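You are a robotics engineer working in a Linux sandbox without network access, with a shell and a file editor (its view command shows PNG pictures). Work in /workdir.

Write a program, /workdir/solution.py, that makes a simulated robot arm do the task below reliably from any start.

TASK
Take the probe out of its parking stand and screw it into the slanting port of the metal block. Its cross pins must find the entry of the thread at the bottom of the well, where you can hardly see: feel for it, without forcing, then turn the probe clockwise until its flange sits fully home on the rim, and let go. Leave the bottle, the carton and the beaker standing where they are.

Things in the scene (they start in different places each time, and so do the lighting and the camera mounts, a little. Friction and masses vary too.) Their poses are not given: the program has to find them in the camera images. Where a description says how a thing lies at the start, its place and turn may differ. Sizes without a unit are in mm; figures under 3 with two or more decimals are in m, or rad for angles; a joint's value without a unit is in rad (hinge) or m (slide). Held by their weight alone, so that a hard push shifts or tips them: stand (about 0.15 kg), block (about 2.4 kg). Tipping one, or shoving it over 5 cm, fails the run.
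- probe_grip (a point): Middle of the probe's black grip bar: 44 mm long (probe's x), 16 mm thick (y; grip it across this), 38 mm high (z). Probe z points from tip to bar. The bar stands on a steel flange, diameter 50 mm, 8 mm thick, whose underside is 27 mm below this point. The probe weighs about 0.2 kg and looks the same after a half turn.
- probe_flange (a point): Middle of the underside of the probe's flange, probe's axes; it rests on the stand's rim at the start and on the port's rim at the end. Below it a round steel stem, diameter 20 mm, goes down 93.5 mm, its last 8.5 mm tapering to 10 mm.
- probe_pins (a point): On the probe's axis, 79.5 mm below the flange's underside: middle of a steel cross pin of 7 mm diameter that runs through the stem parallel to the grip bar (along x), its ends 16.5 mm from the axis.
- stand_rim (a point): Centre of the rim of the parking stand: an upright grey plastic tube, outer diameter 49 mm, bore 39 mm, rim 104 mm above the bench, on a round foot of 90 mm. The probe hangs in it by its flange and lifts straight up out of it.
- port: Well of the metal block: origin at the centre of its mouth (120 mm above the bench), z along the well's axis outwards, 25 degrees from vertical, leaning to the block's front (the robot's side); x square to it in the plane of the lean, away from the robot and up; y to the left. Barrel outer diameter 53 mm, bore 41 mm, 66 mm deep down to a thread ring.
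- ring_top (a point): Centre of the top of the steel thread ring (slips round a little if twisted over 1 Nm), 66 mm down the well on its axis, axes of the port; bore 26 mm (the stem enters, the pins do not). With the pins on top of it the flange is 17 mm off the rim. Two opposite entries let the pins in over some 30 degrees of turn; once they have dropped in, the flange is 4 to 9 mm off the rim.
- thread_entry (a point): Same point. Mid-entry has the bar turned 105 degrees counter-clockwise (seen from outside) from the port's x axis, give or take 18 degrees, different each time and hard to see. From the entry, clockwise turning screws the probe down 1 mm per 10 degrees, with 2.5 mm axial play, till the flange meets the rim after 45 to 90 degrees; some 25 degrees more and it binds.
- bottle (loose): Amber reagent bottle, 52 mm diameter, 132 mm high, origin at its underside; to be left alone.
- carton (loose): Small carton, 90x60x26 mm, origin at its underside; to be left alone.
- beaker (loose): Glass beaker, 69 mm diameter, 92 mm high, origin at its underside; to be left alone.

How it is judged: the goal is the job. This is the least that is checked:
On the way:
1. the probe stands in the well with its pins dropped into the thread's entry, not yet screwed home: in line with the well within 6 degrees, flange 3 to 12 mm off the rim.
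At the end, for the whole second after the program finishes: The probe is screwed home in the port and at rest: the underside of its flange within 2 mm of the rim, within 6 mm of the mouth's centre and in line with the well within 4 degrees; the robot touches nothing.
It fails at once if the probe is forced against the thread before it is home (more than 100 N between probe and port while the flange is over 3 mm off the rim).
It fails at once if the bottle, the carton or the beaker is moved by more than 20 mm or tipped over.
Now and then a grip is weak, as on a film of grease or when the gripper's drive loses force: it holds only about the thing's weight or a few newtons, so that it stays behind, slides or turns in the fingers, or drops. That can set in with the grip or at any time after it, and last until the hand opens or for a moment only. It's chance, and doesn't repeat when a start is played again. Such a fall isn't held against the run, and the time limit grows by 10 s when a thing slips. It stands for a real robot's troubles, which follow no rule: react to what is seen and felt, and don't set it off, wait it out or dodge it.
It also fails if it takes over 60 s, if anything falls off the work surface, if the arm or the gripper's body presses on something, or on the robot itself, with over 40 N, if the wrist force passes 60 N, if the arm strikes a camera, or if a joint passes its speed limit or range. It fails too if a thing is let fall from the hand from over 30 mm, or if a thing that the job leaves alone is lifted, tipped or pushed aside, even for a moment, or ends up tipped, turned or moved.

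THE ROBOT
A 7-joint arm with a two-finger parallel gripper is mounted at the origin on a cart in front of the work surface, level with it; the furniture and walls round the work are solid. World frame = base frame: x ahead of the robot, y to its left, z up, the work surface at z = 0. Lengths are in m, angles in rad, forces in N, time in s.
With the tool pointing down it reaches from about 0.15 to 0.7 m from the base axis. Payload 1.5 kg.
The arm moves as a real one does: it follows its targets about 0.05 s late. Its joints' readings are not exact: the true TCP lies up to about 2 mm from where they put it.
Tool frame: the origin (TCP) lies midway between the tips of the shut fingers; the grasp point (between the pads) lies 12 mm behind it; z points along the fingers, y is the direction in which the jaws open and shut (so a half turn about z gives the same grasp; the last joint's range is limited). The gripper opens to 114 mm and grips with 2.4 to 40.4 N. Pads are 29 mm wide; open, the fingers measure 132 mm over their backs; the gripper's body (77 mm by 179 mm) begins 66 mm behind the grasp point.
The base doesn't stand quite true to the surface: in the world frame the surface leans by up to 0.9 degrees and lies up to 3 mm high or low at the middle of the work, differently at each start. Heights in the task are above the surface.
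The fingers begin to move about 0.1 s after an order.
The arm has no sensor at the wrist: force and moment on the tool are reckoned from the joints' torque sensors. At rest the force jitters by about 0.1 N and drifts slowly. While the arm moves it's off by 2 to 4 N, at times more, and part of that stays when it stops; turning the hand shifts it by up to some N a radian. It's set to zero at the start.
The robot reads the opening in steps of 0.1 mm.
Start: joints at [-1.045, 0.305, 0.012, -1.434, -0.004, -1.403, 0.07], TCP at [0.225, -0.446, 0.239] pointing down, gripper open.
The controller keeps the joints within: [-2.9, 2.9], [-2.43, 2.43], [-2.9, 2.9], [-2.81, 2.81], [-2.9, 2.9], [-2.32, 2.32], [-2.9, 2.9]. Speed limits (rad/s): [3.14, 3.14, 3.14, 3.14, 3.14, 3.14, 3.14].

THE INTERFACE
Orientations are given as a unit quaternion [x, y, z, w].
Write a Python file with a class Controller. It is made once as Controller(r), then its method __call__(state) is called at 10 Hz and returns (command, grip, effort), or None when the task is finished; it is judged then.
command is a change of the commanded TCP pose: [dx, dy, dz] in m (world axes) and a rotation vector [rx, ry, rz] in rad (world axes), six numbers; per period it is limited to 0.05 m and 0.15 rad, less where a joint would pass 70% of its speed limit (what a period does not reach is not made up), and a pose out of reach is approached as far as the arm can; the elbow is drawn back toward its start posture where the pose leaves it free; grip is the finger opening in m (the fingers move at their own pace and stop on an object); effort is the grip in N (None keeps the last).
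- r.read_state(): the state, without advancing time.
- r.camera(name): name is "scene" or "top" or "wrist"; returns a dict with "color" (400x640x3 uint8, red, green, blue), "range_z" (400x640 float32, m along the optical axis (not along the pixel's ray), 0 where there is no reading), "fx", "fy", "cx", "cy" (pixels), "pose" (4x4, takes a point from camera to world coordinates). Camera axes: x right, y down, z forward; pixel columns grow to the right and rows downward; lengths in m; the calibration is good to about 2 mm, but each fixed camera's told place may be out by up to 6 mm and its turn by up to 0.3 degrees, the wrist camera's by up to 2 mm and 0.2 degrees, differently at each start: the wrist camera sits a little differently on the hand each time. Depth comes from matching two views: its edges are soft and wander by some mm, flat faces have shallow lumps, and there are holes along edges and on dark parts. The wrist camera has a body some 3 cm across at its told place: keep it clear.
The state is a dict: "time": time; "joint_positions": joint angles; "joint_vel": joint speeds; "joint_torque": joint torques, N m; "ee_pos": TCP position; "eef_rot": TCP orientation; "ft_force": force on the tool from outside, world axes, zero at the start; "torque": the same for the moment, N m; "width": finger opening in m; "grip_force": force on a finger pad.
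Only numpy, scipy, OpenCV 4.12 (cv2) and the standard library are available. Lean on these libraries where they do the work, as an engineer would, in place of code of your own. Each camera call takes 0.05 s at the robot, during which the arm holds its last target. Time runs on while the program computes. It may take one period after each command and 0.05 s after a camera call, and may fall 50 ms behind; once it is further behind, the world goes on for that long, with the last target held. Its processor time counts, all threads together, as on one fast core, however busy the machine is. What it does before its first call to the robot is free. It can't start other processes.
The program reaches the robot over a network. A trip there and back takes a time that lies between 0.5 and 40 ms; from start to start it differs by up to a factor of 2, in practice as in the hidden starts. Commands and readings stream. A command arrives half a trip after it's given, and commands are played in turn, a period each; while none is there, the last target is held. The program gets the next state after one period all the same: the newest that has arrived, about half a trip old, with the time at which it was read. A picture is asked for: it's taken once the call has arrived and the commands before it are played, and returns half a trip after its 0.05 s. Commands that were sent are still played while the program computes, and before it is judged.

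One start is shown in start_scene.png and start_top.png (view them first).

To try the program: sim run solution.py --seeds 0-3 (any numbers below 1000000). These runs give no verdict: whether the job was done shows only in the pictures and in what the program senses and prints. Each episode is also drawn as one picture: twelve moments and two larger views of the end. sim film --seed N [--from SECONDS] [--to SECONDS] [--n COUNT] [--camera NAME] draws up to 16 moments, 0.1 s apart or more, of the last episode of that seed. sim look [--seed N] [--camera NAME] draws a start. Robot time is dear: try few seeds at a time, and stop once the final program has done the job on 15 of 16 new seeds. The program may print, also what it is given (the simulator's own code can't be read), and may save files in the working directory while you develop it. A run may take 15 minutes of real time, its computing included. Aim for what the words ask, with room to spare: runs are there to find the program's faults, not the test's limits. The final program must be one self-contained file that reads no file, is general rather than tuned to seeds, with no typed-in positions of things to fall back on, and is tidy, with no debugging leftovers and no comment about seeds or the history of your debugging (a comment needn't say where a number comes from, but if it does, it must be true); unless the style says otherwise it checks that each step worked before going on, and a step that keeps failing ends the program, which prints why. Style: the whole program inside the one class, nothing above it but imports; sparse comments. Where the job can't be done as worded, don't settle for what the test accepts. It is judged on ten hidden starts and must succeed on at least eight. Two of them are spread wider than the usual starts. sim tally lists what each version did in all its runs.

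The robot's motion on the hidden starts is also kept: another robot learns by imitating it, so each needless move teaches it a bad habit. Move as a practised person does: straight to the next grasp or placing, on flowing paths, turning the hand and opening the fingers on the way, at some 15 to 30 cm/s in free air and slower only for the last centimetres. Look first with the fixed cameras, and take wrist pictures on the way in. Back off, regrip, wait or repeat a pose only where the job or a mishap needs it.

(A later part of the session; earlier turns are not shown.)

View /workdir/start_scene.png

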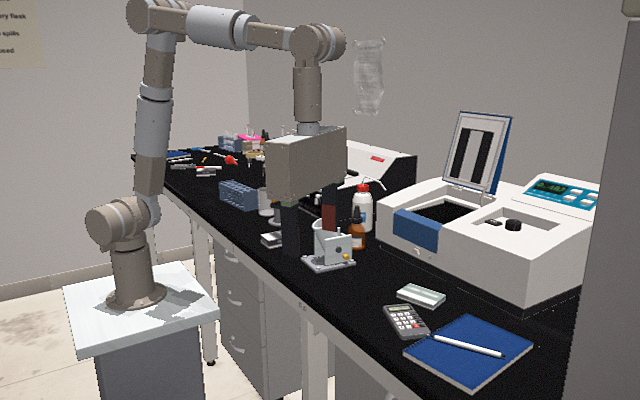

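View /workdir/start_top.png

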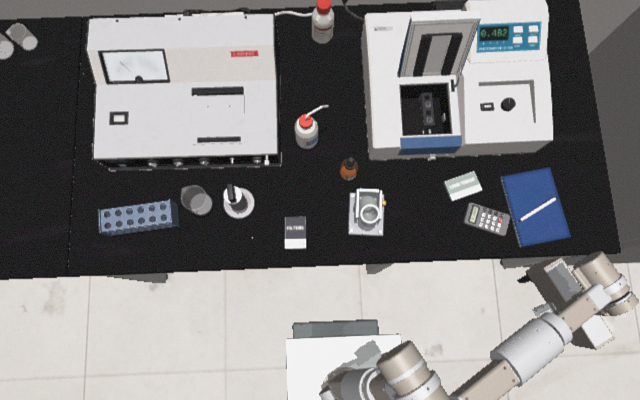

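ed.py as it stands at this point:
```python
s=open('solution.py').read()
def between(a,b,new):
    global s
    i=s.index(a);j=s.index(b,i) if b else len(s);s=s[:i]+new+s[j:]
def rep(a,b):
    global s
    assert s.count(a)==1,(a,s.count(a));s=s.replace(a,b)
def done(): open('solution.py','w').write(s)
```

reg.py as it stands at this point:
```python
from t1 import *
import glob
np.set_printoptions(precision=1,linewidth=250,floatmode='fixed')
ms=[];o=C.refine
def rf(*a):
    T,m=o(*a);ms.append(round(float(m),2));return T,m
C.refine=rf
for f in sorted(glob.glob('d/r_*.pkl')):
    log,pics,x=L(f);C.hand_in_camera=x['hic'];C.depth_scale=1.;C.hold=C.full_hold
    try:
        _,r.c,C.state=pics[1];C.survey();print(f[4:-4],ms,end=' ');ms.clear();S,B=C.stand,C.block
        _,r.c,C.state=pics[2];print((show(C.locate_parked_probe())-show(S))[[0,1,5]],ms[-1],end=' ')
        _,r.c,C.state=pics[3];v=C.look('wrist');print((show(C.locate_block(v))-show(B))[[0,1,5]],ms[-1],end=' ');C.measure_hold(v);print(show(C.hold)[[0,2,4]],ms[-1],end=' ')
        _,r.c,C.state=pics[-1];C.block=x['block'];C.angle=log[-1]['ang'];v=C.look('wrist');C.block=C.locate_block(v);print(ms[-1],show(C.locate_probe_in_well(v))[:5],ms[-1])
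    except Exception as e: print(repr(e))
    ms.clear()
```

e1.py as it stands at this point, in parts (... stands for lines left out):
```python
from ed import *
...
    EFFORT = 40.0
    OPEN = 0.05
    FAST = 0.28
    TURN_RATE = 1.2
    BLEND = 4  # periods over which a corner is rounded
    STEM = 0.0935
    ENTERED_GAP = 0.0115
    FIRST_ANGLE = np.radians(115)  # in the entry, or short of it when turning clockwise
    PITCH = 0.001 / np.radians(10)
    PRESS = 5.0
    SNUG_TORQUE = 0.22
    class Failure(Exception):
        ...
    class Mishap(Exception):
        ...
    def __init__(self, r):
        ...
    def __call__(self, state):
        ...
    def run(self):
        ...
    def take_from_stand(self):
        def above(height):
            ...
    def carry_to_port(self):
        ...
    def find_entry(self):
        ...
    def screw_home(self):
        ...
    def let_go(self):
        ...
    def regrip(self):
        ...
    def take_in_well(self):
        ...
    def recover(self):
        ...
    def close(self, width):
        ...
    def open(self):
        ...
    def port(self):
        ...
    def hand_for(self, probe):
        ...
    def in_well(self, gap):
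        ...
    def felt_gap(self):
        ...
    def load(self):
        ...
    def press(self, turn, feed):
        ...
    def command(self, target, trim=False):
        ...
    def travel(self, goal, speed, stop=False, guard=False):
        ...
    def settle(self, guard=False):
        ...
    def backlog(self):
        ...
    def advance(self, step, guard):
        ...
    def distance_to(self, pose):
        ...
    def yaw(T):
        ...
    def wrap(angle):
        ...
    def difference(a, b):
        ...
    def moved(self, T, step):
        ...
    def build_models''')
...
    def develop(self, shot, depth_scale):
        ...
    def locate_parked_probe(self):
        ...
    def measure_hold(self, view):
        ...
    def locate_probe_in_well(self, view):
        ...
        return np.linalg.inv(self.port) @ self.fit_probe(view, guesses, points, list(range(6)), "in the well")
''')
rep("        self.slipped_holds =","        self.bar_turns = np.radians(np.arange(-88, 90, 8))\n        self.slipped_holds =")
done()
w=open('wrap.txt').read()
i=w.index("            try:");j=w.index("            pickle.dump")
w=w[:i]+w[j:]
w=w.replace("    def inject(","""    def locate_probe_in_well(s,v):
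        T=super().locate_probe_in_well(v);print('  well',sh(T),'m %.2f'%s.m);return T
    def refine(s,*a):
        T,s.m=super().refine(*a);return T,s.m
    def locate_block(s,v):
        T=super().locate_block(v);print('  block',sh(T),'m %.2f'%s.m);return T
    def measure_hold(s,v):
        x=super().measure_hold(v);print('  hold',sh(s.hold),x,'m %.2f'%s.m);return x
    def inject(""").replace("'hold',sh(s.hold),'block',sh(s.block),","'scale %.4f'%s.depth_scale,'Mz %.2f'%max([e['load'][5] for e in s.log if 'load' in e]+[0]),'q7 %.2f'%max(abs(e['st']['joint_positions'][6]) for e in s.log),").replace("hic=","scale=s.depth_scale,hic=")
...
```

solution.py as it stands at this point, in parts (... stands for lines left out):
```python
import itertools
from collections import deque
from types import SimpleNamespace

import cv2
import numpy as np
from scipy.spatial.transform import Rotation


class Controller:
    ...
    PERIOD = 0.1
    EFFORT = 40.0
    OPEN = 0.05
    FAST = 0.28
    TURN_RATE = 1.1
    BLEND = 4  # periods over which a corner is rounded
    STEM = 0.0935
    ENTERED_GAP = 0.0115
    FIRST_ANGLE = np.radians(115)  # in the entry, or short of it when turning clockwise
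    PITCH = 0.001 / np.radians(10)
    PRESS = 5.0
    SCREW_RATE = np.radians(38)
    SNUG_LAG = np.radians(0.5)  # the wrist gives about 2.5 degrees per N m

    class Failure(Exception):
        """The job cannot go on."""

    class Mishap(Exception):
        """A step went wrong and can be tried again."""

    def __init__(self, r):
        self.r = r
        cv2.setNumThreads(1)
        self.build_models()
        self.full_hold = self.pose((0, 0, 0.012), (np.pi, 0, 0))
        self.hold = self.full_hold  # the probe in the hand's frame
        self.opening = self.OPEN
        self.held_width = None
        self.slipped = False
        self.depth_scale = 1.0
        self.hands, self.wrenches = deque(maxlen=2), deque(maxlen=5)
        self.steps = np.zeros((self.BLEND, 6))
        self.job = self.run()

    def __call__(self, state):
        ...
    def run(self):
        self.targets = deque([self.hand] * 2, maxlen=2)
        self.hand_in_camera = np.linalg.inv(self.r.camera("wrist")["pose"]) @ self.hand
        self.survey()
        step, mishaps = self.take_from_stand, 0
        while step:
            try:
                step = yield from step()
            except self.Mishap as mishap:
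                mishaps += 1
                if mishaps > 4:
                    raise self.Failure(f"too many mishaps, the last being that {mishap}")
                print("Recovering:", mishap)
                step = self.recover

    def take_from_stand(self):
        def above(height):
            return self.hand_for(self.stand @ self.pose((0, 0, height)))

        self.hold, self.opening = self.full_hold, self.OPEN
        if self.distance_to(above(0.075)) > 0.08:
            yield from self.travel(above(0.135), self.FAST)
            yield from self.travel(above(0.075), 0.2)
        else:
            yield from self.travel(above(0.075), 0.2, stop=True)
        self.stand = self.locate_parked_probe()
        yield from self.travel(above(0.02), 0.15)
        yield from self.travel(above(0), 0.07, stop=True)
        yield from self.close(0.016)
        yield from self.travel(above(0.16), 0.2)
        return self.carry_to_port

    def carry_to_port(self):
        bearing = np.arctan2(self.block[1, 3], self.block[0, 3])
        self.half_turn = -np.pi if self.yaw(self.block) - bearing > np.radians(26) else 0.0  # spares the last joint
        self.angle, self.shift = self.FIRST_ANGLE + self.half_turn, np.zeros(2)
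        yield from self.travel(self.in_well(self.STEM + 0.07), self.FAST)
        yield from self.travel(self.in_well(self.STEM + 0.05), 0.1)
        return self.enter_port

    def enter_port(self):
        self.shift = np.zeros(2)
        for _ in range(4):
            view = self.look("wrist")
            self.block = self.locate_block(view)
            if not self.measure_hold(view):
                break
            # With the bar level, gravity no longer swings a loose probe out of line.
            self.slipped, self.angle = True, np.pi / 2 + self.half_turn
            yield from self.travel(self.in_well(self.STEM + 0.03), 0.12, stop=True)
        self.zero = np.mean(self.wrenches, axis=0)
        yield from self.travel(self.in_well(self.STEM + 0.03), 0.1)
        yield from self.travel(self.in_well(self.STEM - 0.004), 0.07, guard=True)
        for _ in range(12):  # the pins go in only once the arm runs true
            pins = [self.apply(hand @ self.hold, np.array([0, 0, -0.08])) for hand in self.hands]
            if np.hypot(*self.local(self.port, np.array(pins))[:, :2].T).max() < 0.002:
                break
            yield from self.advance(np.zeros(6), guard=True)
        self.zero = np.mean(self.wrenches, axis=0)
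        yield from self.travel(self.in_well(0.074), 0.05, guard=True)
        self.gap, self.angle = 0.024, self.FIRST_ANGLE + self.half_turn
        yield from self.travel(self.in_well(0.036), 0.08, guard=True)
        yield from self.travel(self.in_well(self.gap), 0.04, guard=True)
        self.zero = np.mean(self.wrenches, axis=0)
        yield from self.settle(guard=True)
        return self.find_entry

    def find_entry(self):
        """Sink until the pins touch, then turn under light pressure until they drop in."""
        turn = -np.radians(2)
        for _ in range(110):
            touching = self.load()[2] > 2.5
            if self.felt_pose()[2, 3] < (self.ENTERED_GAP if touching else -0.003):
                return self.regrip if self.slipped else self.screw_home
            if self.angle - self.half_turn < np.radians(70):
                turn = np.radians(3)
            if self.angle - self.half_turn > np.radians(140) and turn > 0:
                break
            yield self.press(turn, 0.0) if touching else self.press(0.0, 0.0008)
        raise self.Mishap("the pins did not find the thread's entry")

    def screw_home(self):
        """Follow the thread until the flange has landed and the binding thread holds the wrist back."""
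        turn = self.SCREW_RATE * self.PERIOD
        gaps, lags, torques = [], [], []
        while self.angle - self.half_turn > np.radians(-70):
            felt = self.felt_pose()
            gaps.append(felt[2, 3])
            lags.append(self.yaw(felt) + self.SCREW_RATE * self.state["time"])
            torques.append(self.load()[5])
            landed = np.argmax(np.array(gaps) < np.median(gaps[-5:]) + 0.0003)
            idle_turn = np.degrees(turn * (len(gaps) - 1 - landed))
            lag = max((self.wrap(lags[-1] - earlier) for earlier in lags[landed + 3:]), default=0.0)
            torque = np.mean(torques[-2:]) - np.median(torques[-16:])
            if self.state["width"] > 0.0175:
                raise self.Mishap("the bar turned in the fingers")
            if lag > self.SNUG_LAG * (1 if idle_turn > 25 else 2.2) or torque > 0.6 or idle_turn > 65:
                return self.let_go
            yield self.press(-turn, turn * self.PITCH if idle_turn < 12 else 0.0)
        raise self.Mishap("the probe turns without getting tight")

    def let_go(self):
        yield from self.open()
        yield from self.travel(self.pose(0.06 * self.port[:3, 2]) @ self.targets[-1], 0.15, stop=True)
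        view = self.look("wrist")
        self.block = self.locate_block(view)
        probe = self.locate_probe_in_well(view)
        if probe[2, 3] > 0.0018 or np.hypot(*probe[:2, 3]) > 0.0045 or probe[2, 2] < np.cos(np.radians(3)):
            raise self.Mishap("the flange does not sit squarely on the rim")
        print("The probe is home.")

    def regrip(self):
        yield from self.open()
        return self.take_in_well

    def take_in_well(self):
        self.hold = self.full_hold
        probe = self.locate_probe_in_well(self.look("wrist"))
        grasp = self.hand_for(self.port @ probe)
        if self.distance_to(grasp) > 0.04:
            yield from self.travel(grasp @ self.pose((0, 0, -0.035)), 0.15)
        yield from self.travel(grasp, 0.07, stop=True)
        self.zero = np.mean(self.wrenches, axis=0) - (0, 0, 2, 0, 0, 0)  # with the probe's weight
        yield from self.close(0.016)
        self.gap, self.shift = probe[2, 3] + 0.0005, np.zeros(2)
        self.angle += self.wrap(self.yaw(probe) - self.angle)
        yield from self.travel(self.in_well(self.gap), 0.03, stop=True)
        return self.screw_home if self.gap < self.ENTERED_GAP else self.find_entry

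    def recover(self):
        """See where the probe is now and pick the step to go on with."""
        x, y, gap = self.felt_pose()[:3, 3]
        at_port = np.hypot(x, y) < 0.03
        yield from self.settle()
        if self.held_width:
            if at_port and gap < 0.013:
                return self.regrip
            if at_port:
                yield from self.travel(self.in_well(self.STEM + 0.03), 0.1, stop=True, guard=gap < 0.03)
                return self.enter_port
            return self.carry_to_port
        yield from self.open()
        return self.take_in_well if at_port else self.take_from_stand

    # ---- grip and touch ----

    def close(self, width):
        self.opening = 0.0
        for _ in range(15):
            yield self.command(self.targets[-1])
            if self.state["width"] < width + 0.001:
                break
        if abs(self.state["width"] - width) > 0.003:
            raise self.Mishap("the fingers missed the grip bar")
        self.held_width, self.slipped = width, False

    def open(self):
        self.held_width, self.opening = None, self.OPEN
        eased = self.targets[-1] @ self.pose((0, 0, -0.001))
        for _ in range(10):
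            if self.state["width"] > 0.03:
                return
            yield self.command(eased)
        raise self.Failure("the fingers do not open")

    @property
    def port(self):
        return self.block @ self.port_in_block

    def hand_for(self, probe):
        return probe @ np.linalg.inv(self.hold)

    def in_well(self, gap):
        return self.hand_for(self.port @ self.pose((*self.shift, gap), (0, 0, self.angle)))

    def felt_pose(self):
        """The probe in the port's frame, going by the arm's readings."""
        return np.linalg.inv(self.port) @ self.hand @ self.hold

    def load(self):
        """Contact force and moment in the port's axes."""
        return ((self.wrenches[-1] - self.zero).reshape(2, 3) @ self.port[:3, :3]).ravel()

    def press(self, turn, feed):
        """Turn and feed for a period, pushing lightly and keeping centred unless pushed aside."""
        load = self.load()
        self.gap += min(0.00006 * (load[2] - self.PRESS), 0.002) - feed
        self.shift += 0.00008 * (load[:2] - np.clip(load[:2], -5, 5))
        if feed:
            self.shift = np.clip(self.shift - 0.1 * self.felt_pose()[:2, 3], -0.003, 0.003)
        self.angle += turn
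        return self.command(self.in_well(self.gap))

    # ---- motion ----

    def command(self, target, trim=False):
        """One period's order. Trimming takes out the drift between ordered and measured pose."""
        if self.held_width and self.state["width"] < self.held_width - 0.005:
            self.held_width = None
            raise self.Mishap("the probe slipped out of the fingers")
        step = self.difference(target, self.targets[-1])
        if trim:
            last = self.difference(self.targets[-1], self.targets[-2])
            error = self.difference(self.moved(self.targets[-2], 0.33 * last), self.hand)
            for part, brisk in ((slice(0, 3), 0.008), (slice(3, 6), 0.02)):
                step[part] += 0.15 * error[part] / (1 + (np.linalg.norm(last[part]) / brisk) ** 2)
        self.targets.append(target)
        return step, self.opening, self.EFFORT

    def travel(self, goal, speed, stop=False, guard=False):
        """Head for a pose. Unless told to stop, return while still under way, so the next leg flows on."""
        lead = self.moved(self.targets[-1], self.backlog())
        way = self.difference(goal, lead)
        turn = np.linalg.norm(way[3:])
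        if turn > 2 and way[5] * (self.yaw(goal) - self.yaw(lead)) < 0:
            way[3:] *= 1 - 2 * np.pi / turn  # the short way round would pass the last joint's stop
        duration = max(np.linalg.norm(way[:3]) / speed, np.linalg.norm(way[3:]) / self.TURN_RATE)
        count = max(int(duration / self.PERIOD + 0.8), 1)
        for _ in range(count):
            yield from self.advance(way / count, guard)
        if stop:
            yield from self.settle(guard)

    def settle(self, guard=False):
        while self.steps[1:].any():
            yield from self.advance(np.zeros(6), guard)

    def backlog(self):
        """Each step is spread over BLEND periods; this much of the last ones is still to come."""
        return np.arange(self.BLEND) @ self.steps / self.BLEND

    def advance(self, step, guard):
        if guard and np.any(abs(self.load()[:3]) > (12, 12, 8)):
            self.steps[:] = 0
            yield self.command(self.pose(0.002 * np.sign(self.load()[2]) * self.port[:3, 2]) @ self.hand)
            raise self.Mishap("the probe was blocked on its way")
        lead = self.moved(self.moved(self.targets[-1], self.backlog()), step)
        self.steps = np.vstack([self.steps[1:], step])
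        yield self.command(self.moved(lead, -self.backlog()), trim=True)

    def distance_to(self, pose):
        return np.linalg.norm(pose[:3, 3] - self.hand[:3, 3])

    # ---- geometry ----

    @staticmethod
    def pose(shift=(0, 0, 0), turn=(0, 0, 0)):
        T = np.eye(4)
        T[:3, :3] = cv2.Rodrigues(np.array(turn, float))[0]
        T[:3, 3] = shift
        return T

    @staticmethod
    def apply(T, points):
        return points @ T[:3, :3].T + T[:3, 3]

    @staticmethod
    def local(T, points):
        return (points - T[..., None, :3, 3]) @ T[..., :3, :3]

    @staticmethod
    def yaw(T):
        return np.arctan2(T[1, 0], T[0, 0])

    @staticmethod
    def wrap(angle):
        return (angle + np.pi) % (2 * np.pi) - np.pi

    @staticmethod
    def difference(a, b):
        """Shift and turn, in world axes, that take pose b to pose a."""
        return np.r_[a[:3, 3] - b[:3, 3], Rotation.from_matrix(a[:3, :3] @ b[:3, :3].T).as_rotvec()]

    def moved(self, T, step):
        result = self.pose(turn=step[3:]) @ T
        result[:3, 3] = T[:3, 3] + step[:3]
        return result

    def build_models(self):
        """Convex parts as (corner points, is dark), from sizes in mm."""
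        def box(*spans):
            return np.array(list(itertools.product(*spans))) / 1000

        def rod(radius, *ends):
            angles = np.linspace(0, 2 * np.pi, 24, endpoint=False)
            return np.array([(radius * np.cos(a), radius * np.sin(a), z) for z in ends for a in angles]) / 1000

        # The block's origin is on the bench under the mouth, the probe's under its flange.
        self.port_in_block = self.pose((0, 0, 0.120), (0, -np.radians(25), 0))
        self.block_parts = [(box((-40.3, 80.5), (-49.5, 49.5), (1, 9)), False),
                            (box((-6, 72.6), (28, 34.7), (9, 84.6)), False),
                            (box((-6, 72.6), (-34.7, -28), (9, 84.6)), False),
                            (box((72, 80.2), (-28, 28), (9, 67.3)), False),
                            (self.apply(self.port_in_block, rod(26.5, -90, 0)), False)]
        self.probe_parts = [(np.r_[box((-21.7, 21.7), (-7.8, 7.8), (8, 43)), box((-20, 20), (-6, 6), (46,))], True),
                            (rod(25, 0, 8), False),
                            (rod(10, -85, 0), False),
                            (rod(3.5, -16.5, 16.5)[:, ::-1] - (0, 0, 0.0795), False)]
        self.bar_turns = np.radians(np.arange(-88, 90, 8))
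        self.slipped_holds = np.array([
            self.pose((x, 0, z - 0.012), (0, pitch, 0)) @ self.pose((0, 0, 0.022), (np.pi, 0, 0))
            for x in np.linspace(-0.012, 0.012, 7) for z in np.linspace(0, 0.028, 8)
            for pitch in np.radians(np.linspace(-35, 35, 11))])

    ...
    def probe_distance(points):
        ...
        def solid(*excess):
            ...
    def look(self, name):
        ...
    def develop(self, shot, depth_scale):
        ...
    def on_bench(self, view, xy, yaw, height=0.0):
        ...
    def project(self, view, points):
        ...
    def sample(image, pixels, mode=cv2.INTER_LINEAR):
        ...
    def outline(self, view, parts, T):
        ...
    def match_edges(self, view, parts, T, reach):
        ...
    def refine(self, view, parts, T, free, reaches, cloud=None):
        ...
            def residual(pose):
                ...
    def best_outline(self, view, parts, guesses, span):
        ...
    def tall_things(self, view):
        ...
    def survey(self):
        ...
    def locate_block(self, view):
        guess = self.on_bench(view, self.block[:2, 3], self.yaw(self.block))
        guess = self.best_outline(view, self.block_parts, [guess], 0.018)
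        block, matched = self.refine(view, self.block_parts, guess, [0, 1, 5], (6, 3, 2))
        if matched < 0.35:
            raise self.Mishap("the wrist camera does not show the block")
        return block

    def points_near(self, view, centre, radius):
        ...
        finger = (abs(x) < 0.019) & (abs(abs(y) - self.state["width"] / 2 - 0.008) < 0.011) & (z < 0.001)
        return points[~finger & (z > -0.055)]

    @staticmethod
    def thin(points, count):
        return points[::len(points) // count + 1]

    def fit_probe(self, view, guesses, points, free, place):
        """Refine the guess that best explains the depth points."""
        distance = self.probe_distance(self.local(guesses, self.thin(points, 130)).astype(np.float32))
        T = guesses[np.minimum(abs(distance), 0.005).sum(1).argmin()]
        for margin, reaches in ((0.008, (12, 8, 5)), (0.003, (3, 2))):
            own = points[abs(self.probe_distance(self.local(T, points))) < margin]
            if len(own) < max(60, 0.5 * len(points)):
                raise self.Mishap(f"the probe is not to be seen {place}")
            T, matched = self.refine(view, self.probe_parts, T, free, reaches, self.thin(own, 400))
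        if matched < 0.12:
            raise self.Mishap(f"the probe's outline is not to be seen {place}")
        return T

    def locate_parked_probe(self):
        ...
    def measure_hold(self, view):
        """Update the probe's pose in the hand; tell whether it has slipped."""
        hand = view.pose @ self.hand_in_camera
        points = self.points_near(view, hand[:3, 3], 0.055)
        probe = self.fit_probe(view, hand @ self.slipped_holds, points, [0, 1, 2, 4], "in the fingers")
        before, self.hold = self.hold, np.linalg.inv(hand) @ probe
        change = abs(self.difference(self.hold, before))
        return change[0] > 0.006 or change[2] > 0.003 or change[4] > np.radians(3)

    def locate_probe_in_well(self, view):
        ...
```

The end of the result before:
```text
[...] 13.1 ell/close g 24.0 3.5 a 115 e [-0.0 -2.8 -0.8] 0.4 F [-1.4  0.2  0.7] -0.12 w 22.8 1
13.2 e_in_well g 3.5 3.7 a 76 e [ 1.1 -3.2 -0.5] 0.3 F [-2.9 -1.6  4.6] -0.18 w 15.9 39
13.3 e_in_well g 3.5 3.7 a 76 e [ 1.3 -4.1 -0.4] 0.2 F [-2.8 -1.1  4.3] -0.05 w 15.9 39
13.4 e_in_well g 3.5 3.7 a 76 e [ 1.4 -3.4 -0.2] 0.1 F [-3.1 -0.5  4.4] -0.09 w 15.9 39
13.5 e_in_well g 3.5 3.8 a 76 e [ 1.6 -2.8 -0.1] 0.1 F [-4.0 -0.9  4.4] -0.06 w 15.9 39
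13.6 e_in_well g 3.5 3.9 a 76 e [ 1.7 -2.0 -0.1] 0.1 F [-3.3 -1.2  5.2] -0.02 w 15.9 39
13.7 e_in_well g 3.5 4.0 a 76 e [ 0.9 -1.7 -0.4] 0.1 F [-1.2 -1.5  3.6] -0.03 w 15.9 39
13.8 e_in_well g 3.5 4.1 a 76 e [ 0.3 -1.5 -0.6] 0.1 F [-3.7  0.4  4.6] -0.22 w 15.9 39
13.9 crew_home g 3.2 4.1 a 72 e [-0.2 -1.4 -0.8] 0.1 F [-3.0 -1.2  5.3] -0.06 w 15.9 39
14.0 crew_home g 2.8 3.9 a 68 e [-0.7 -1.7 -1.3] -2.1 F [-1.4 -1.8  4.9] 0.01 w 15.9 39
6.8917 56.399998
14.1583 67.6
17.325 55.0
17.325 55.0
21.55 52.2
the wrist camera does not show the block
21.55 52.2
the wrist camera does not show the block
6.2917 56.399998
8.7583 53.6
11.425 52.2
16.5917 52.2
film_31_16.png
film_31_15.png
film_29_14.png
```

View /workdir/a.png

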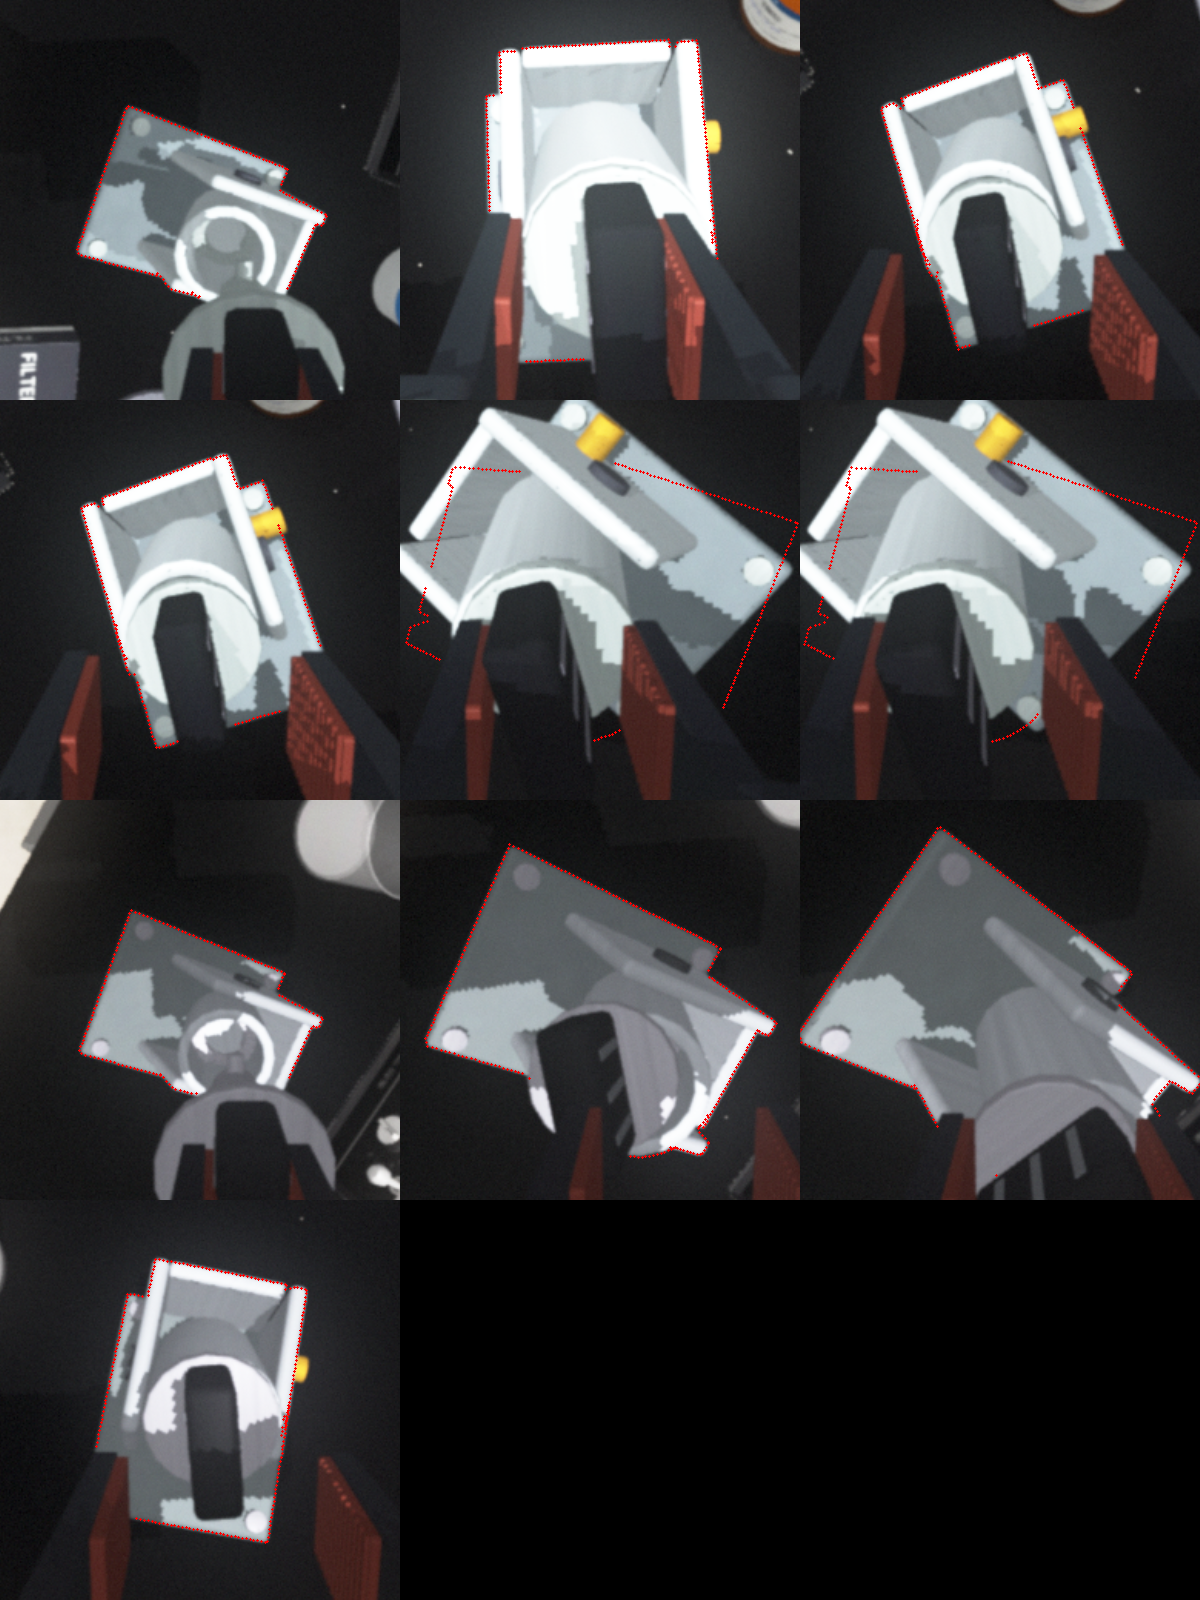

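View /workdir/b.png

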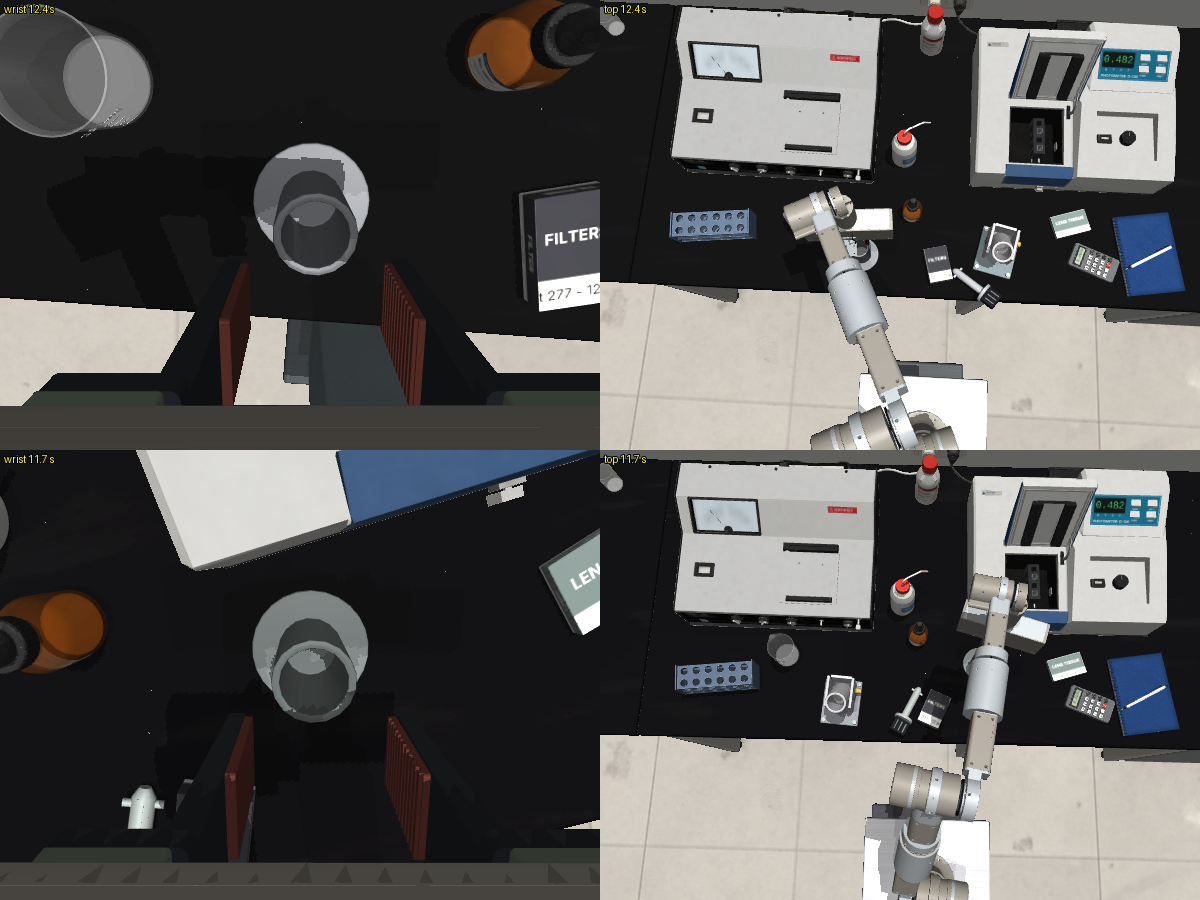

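```bash
cd /workdir; cp solution.py v3.bak; cat > e5.py <<'E'
from ed import *
between("    def take_from_stand","    @property",'''    def take_from_stand(self):
        def above(height):
            return self.hand_for(self.stand @ self.pose((0, 0, height)))

        self.hold = self.full_hold
        if self.distance_to(above(0.075)) > 0.08:
            yield from self.travel(above(0.135), self.FAST)
        yield from self.travel(above(0.075), 0.2)
        self.stand = self.locate_parked_probe()
        yield from self.travel(above(0.02), 0.15)
        yield from self.travel(above(0), 0.07, stop=True)
        yield from self.close(self.BAR_THICKNESS)
        yield from self.travel(above(0.16), 0.2)
        self.angle = self.FIRST_ANGLE + self.half_turn
        return self.carry_to_port

    def carry_to_port(self):
        yield from self.travel(self.in_well(self.STEM + 0.07), self.FAST)
        yield from self.travel(self.in_well(self.STEM + 0.05), 0.1)
        return self.enter_port

    def enter_port(self):
        self.shift = np.zeros(2)
        for _ in range(4):
            view = self.look("wrist")
            if not self.held_by_ends:
                self.block = self.locate_block(view)
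            if not self.measure_hold(view):
                break
            self.slipped = True
            if not self.held_by_ends:  # with the bar level, gravity keeps a loose probe in line
                self.angle = np.pi / 2 + self.half_turn
            yield from self.travel(self.in_well(self.STEM + 0.03), 0.12, stop=True)
        self.tare()
        yield from self.travel(self.in_well(self.STEM + 0.03), 0.1)
        yield from self.travel(self.in_well(self.STEM - 0.004), 0.07, guard=True)
        for _ in range(12):  # the pins go in only once the arm runs true
            pins = [self.apply(hand @ self.hold, np.array([0, 0, -0.08])) for hand in self.hands]
            if np.hypot(*self.local(self.port, np.array(pins))[:, :2].T).max() < 0.002:
                break
            yield from self.advance(np.zeros(6), guard=True)
        self.tare()
        yield from self.travel(self.in_well(0.074), 0.05, guard=True)
        if not self.held_by_ends:
            self.angle = self.FIRST_ANGLE + self.half_turn
        self.gap = 0.024
        yield from self.travel(self.in_well(0.036), 0.08, guard=True)
        yield from self.travel(self.in_well(self.gap), 0.04, guard=True)
        self.tare()
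        yield from self.settle(guard=True)
        return self.find_entry

    def find_entry(self):
        """Sink until the pins touch, then turn under light pressure until they drop in."""
        turn = -np.radians(2)
        for _ in range(110):
            touching, gap = self.load()[2] > 2.5, self.felt_pose()[2, 3]
            if self.held_by_ends and gap < (0.021 if touching else 0.003):
                return self.take_in_well
            if self.slipped and gap < (0.021 if touching else 0.003) or gap < 0.001:
                return self.regrip
            if touching and gap < self.ENTERED_GAP:
                return self.screw_home
            if self.angle - self.half_turn < np.radians(70):
                turn = np.radians(3)
            if self.angle - self.half_turn > np.radians(140) and turn > 0:
                break
            yield self.press(0.0 if self.held_by_ends else turn, 0.0) if touching else self.press(0.0, 0.0008)
        raise self.Mishap("the pins did not find the thread's entry")

    def screw_home(self):
        """Follow the thread until the flange has landed and the binding thread holds the wrist back."""
        turn = self.SCREW_RATE * self.PERIOD
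        last_angle = self.angle - max(self.felt_pose()[2, 3], 0.002) / self.PITCH - np.radians(55)
        gaps, lags, torques = [], [], []
        while self.angle > last_angle:
            felt = self.felt_pose()
            gaps.append(felt[2, 3])
            lags.append(self.yaw(felt) + self.SCREW_RATE * self.state["time"])
            torques.append(self.load()[5])
            landed = np.argmax(np.array(gaps) < np.median(gaps[-5:]) + 0.0003)
            idle_turn = np.degrees(turn * (len(gaps) - 1 - landed))
            lag = max((self.wrap(lags[-1] - earlier) for earlier in lags[landed + 3:]), default=0.0)
            torque = np.mean(torques[-2:]) - np.median(torques[-16:])
            if self.state["width"] > self.BAR_THICKNESS + 0.0015 or gaps[-1] < -0.0018:
                raise self.Mishap("the bar shifted in the fingers")
            if lag > self.SNUG_LAG * (1 if idle_turn > 25 else 2.2) or torque > 0.6 or idle_turn > 44:
                break
            yield self.press(-turn, turn * self.PITCH if idle_turn < 12 else 0.0)
        return self.let_go

    def let_go(self):
        yield from self.withdraw(0.06)
        view = self.look("wrist")
        self.block = self.locate_block(view)
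        probe = self.locate_probe_in_well(view)
        if probe[2, 3] > 0.0018 or np.hypot(*probe[:2, 3]) > 0.0045 or probe[2, 2] < np.cos(np.radians(3)):
            raise self.Mishap("the flange does not sit squarely on the rim")
        print("The probe is home.")

    # ---- recovery ----

    def recover(self):
        """Pick the step to go on with from where the probe is now."""
        probe = self.hand @ self.hold
        x, y, gap = self.felt_pose()[:3, 3]
        at_port = np.hypot(x, y) < 0.03
        if self.held_width:
            if not at_port:
                return self.carry_to_port
            if gap < 0.013:
                return self.regrip
            yield from self.travel(self.in_well(self.STEM + 0.03), 0.1, stop=True)
            return self.enter_port
        if at_port:
            self.steps[:] = 0
        if self.step not in (self.take_in_well, self.pick_up) and at_port:
            return self.take_in_well
        if self.just_lost and np.linalg.norm((probe - self.stand)[:2, 3]) < 0.03:
            yield from self.open(self.OPEN)
            return self.take_from_stand
        return self.search

    def regrip(self):
        """Take a fresh grip in the well, keeping the bar caged between the fingers."""
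        self.measure_hold(self.look("wrist"))
        self.gap, self.hold = self.felt_pose()[2, 3], self.full_hold
        yield from self.open(0.032)
        yield from self.travel(self.in_well(self.gap + 0.002), 0.08, stop=True)
        return (yield from self.grip_in_well())

    def take_in_well(self):
        """Grasp a probe that stands loose in the well, once it has stopped running down the thread."""
        clearance = self.local(self.port, self.hand[None, :3, 3])[0, 2]
        yield from self.withdraw(max(0.07 - clearance, 0.0))
        self.hold, self.opening, self.shift = self.full_hold, self.OPEN, np.zeros(2)
        if not np.radians(-40) < self.angle - self.half_turn < np.radians(80):
            self.angle = np.radians(80) + self.half_turn
        yield from self.travel(self.in_well(0.06), 0.2, stop=True)
        self.block = self.locate_block(self.look("wrist"))
        for attempt in range(5):
            probe = self.locate_probe_in_well(self.look("wrist"))
            spin = self.wrap(self.yaw(probe) - self.angle)
            self.angle += spin
            grasp = self.hand_for(self.port @ probe)
            if attempt and abs(spin) < np.radians(4):
                break
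            yield from self.travel(grasp @ self.pose((0, 0, -0.042)), 0.15, stop=True)
        yield from self.travel(grasp, 0.07, stop=True)
        return (yield from self.grip_in_well())

    def grip_in_well(self):
        """Close on the bar and set the probe straight; a seated one is first slackened."""
        self.tare(weight=2.0)
        yield from self.close(self.BAR_THICKNESS)
        self.measure_hold(self.look("wrist"))
        felt = self.felt_pose()
        self.gap, self.shift = felt[2, 3], np.zeros(2)
        if self.gap < 0.0015:
            self.angle += np.radians(10)
        yield from self.travel(self.in_well(self.gap), 0.03, stop=True)
        for _ in range(12):
            if self.felt_pose()[2, 3] > 0.002:
                break
            yield self.press(np.radians(3), 0.0)
        return self.screw_home if self.gap < self.ENTERED_GAP else self.find_entry

    def search(self):
        """Look down on the bench for a lost probe, and on the block, which a probe held by its ends would hide."""
        yield from self.open(0.065)
        here = self.hand[:2, 3]
        yield from self.travel(self.pose((0, 0, max(0.25 - self.hand[2, 3], 0))) @ self.targets[-1], 0.2)
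        self.lying = None
        for place, xy in (("here", here), ("block", self.block[:2, 3]), ("stand", self.stand[:2, 3])):
            yield from self.travel(self.pose((*xy, 0.25), (np.pi, 0, 0)), self.FAST, stop=True)
            view = self.look("wrist")
            with suppress(self.Mishap):
                self.lying = self.locate_lying_probe(view)
            if place == "block":
                self.block = self.locate_block(view)
            if place != "here" and self.lying is not None:
                return self.pick_up
            if place != "here" and np.sum(self.points_near(view, (*xy, 0.15), 0.05)[:, 2] > self.block[2, 3] + 0.142) > 20:
                self.opening = self.OPEN
                return self.take_in_well if place == "block" else self.take_from_stand
        raise self.Failure("the probe is nowhere to be seen")

    def pick_up(self):
        """Grasp the lying probe by the ends of its bar, to stand it in the well."""
        grasp = self.plan_pick_up(self.lying_view)
        start = grasp @ self.pose((0, 0, -0.07))
        yield from self.travel(self.pose((0, 0, 0.24 - start[2, 3])) @ start, self.FAST)
        yield from self.travel(start, 0.2, stop=True)
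        if np.any(abs(self.difference(start, self.hand)) > np.repeat([0.015, 0.06], 3)):
            raise self.Failure("the dropped probe lies out of reach")
        view = self.look("wrist")
        points = self.points_near(view, self.lying[:3, 3], 0.06)
        probe = self.fit_probe(view, self.lying[None], points, list(range(6)), "where it fell", 0.3)
        self.tare()
        yield from self.travel(probe @ np.linalg.inv(self.lying) @ grasp, 0.07, stop=True, guard=True)
        yield from self.close(self.BAR_LENGTH)
        yield from self.travel(self.pose((0, 0, 0.24)) @ self.targets[-1], 0.2)
        return self.carry_to_port

    def plan_pick_up(self, view):
        """Choose the hold, and the angle in the well, that are easiest on the arm and clear of everything."""
        def strain(hand):
            wrist = hand[:3, 3] - 0.3 * hand[:3, 2]
            twist = abs(self.yaw(hand) - np.arctan2(wrist[1], wrist[0]))
            tilt = np.arccos(-hand[2, 2])
            reachable = twist < 2.35 and tilt < 0.95 and 0.18 < np.hypot(*wrist[:2]) < 0.7
            return tilt ** 2 + 0.05 * twist ** 2 if reachable else np.inf

        def clear(hand):
            x, y, z = self.local(hand, things).T
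            fingers = (abs(x) < 0.017) & (abs(y) < 0.044) & (z < 0.002)
            body = (x > -0.045) & (x < np.where(z < -0.14, 0.095, 0.045)) & (abs(y) < 0.097) & (z < -0.07)
            tips = self.apply(hand, np.array(list(itertools.product((-0.0145, 0.0145), (-0.042, 0.042), (0,)))))
            return np.sum(fingers | body) < 4 and (tips @ np.r_[-view.plane[:2], 1]).min() > view.plane[2] + 0.003

        things = self.points_near(view, self.lying[:3, 3], 0.3)
        things = things[self.probe_distance(self.local(self.lying, things)) > 0.008]
        options = []
        for side, pitch in itertools.product((-1, 1), np.radians([-65, -55, -45, -35, 35, 45, 55, 65])):
            hold = (self.pose((0, 0, -0.006), (0, pitch, 0)) @ self.pose((0, 0, 0.027), (np.pi, 0, 0))
                    @ self.pose(turn=(0, 0, side * np.pi / 2)))
            at_port, angle = min((strain(self.port @ self.pose((0, 0, 0.02), (0, 0, angle)) @ np.linalg.inv(hold)), angle)
                                 for angle in np.radians([45, 70, 90, 110, 135, 225, 250, 270, 290, 315]))
            for roll in (0, -0.2, 0.2):
                hand = self.lying @ self.pose(turn=(0, 0, roll)) @ np.linalg.inv(hold)
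                options.append((strain(hand) + at_port + abs(roll), hand, hold, angle))
        for cost, hand, hold, angle in sorted(options, key=lambda option: option[0]):
            if cost < np.inf and clear(hand):
                self.hold, self.angle = hold, angle
                return hand
        raise self.Failure("the dropped probe lies where it cannot be grasped safely")

    # ---- grip and touch ----

    def close(self, width):
        self.opening = 0.0
        for _ in range(12):
            yield self.command(self.targets[-1])
            if self.state["width"] < width + 0.001:
                break
        if abs(self.state["width"] - width) > 0.003:
            raise self.Mishap("the fingers missed the grip bar")
        self.held_width, self.first_hold, self.slipped = width, self.hold, False

    def open(self, opening):
        free = min(opening - 0.003, (self.held_width or self.BAR_THICKNESS) + 0.014)
        self.held_width, self.opening = None, opening
        yield from self.settle()
        eased = self.targets[-1] @ self.pose((0, 0, -0.001))
        for _ in range(12):
            if self.state["width"] > free:
                return
            yield self.command(eased)
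        raise self.Failure("the fingers do not open")

    def withdraw(self, distance):
        if self.held_width:
            yield from self.open(max(self.OPEN, self.held_width + 0.03))
        self.opening = max(self.opening, self.OPEN)
        yield from self.travel(self.pose(distance * self.port[:3, 2]) @ self.targets[-1], 0.15, stop=True)

    @property
    def held_by_ends(self):
        return self.held_width == self.BAR_LENGTH

''')
rep("    def load(self):",'''    def tare(self, weight=0.0):
        self.zero = np.mean(self.wrenches, axis=0) - (0, 0, weight, 0, 0, 0)

    def load(self):''')
between("        step, mishaps =","    def take_from_stand",'''        bearing = np.arctan2(self.block[1, 3], self.block[0, 3])
        self.half_turn = -np.pi if self.yaw(self.block) - bearing > np.radians(26) else 0.0  # spares the last joint
        self.angle, self.shift = self.FIRST_ANGLE + self.half_turn, np.zeros(2)
        step, mishaps = self.take_from_stand, 0
        while step:
            try:
                step = yield from step()
            except self.Mishap as mishap:
                mishaps += 1
                if mishaps > 5:
                    raise self.Failure(f"too many mishaps, the last being that {mishap}")
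                print("Recovering:", mishap)
                step = self.recover(step, mishap)

''')
rep("def recover(self):","def recover(self, failed_step, mishap):")
rep("if self.step not in (self.take_in_well, self.pick_up) and at_port:","if at_port and failed_step not in (self.take_in_well, self.search):")
rep("""self.just_lost and np.linalg.norm((probe - self.stand)[:2, 3]) < 0.03:
            yield from self.open(self.OPEN)
""","""isinstance(mishap, self.Dropped) and np.linalg.norm((probe - self.stand)[:2, 3]) < 0.03:
""")
rep("""        self.hold = self.full_hold
        if self.distance""","""        self.hold = self.full_hold
        yield from self.open(self.OPEN)
        if self.distance""")
rep('raise self.Mishap("the probe slipped out','raise self.Dropped("the probe slipped out')
rep("    def __init__",'''    class Dropped(Mishap):
        """The probe has left the fingers."""

    def __init__''')
rep("    STEM =","    BAR_THICKNESS = 0.016\n    BAR_LENGTH = 0.044\n    STEM =")
rep("from types","from contextlib import suppress\nfrom types")
rep("points, free, place):","points, free, place, share=0.5):")
rep("0.5 * len(points)","share * len(points)")
between("        self.slipped_holds =","    @staticmethod\n    def probe_distance",'''        self.slips = np.array([self.pose((x, 0, z - 0.012), (0, pitch, 0)) @ self.pose((0, 0, 0.010))
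                               for x in np.linspace(-0.012, 0.012, 7) for z in np.linspace(0, 0.028, 8)
                               for pitch in np.radians(np.linspace(-35, 35, 11))])
        self.lying_poses = np.array([self.pose(turn=(0, 0, yaw)) @ self.pose((x, 0, 0), (0, pitch, 0))
                                     @ self.pose(turn=(0, 0, roll))
                                     for yaw in np.radians(np.arange(0, 360, 10)) for x in (-0.02, -0.012, -0.004)
                                     for pitch in np.radians([80, 95]) for roll in np.radians([65, 90, 115])])

''')
rep('''        probe = self.fit_probe(view, hand @ self.slipped_holds, points, [0, 1, 2, 4], "in the fingers")''','''        free = [0, 1, 2, 3 if self.held_by_ends else 4]
        probe = self.fit_probe(view, hand @ self.slips @ self.first_hold, points, free, "in the fingers")''')
rep('''        guess = self.on_bench(view, self.block[:2, 3], self.yaw(self.block))
        guess = self.best_outline(view, self.block_parts, [guess], 0.018)''','''        guesses = [self.on_bench(view, self.block[:2, 3], self.yaw(self.block) + turn) for turn in (0, -0.1, 0.1, -0.2)]
        guess = self.best_outline(view, self.block_parts, guesses, 0.021)''')
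rep("self.lying = self.locate_lying_probe(view)","self.lying, self.lying_view = self.locate_lying_probe(view), view")
import ed
ed.s+='''
    def locate_lying_probe(self, view):
        """Try each small blob as high as the flange on its edge."""
        raised = view.smooth & (view.height > 0.036)
        count, labels = cv2.connectedComponents(raised.astype(np.uint8))
        labels, xy, height = labels[raised], view.cloud[raised][:, :2], view.height[raised]
        for label in range(1, count):
            own = labels == label
            if own.sum() < 20 or not 0.042 < height[own].max() < 0.06 or np.ptp(xy[own], axis=0).max() > 0.075:
                continue
            flange = self.on_bench(view, xy[own & (height > height[own].max() - 0.005)].mean(0), 0, 0.025)
            points = self.points_near(view, flange[:3, 3], 0.08)
            with suppress(self.Mishap):
                return self.fit_probe(view, flange @ self.lying_poses, points, list(range(6)), "on the bench", 0.3)
        raise self.Mishap("the probe is not to be seen on the bench")
'''
done()
E
python3 e5.py; python3 reg.py | tail -7; python3 - <<'E'
w=open('/workdir/wrap.txt').read()
w=w.replace("    def inject(","""    def plan_pick_up(s,v):
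        print('  lying',sh(s.lying));h=super().plan_pick_up(v);print('  grasp',sh(h),sh(s.hold),np.degrees(s.angle));return h
    def inject(""",1)
open('/workdir/wrap.txt','w').write(w)
E
./inj 13 carry 3 999 0 2.4; ./inj 14 enter_port 13 3 0.019 40; ./inj 15-16 carry 9 3 0.02 40
```

```text
0.23172 [0.77, 0.96] [-4.4  1.5 -0.5] 0.66 [-3.6 -2.6  0.1] 0.99 AttributeError("'Controller' object has no attribute 'first_hold'")
0.23956 [0.95, 0.73, 0.95] [-3.9  2.6 -3.2] 0.69 [-3.3  4.5 -0.1] 0.99 AttributeError("'Controller' object has no attribute 'first_hold'")
0.24067 [0.95, 0.72, 0.93] [-9.1 -0.9  0.0] 0.76 [-5.6  0.6 -0.1] 0.99 AttributeError("'Controller' object has no attribute 'first_hold'")
0.24372 [0.96, 0.76] [-3.4  0.1  0.4] 0.55 [-1.6 -2.4  0.1] 1.0 AttributeError("'Controller' object has no attribute 'first_hold'")
0.25255 [0.79, 0.93] [-5.9 -1.4  1.7] 0.72 [-6.0 -0.6  0.3] 0.99 AttributeError("'Controller' object has no attribute 'first_hold'")
0.25443 [0.94, 0.7] [ 0.7 -0.8  0.1] 0.78 [4.7 2.5 0.3] 0.99 AttributeError("'Controller' object has no attribute 'first_hold'")
0.25726 [0.67, 0.98] [ 1.4 -3.2  2.3] 0.73 [ 0.3 -8.9  0.1] 0.99 AttributeError("'Controller' object has no attribute 'first_hold'")
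seed 13: stopped at 13.47 s: the program stopped with an error, or used up its computing time (13.47 s)
  peaks (forces smoothed over 0.04 s; joint_speed as a share of its limit): {'wrist_N': 4.98, 'joint_speed': 0.29}
  printed:
    Traceback (most recent call last):
      File "/workdir/dev.py", line 800, in __call__
        t=time.process_time();c=super().__call__(st);s.cpu=max(s.cpu,time.process_time()-t)
                                ~~~~~~~~~~~~~~~~^^^^
      File "/workdir/dev.py", line 63, in __call__
        return next(self.job, None)
      File "/workdir/dev.py", line 80, in run
        step = yield from step()
                          ~~~~^^
    TypeError: 'generator' object is not callable
    tag 0.25255
      block [494.6, 108.0, 1.9, 0.2, 0.6, -6.8] m 0.99
      hold [2.6, 0.7, 10.2, 180.0, 0.1, 0.0] False m 0.50
    Recovering: the bar shifted in the fingers
1 run
seed 14: stopped at 8.27 s: the program stopped with an error, or used up its computing time (8.27 s)
  peaks (forces smoothed over 0.04 s; joint_speed as a share of its limit): {'wrist_N': 23.59, 'joint_speed': 0.19}
  printed:
    Traceback (most recent call last):
      File "/workdir/dev.py", line 800, in __call__
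        t=time.process_time();c=super().__call__(st);s.cpu=max(s.cpu,time.process_time()-t)
                                ~~~~~~~~~~~~~~~~^^^^
      File "/workdir/dev.py", line 63, in __call__
        return next(self.job, None)
      File "/workdir/dev.py", line 80, in run
        step = yield from step()
                          ~~~~^^
    TypeError: 'generator' object is not callable
    tag 0.20689
      block [458.1, 211.1, -1.1, -0.5, -0.2, 10.2] m 1.00
      hold [2.9, 0.1, 10.2, 180.0, 0.5, 0.0] False m 0.45
    Recovering: the probe slipped out of the fingers
1 run
seed 15: stopped at 6.70 s: the program stopped with an error, or used up its computing time (6.7 s)
  peaks (forces smoothed over 0.04 s; joint_speed as a share of its limit): {'wrist_N': 3.11, 'joint_speed': 0.59}
  printed:
    Traceback (most recent call last):
      File "/workdir/dev.py", line 800, in __call__
        t=time.process_time();c=super().__call__(st);s.cpu=max(s.cpu,time.process_time()-t)
                                ~~~~~~~~~~~~~~~~^^^^
      File "/workdir/dev.py", line 63, in __call__
        return next(self.job, None)
      File "/workdir/dev.py", line 80, in run
        step = yield from step()
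                          ~~~~^^
    TypeError: 'generator' object is not callable
    tag 0.21650
    Recovering: the probe slipped out of the fingers
seed 16: stopped at 5.99 s: the program stopped with an error, or used up its computing time (5.99 s)
  peaks (forces smoothed over 0.04 s; joint_speed as a share of its limit): {'wrist_N': 3.06, 'joint_speed': 0.22}
  printed:
    Traceback (most recent call last):
      File "/workdir/dev.py", line 800, in __call__
        t=time.process_time();c=super().__call__(st);s.cpu=max(s.cpu,time.process_time()-t)
                                ~~~~~~~~~~~~~~~~^^^^
      File "/workdir/dev.py", line 63, in __call__
        return next(self.job, None)
      File "/workdir/dev.py", line 80, in run
        step = yield from step()
                          ~~~~^^
    TypeError: 'generator' object is not callable
    tag 0.21739
    Recovering: the probe slipped out of the fingers
2 run
```

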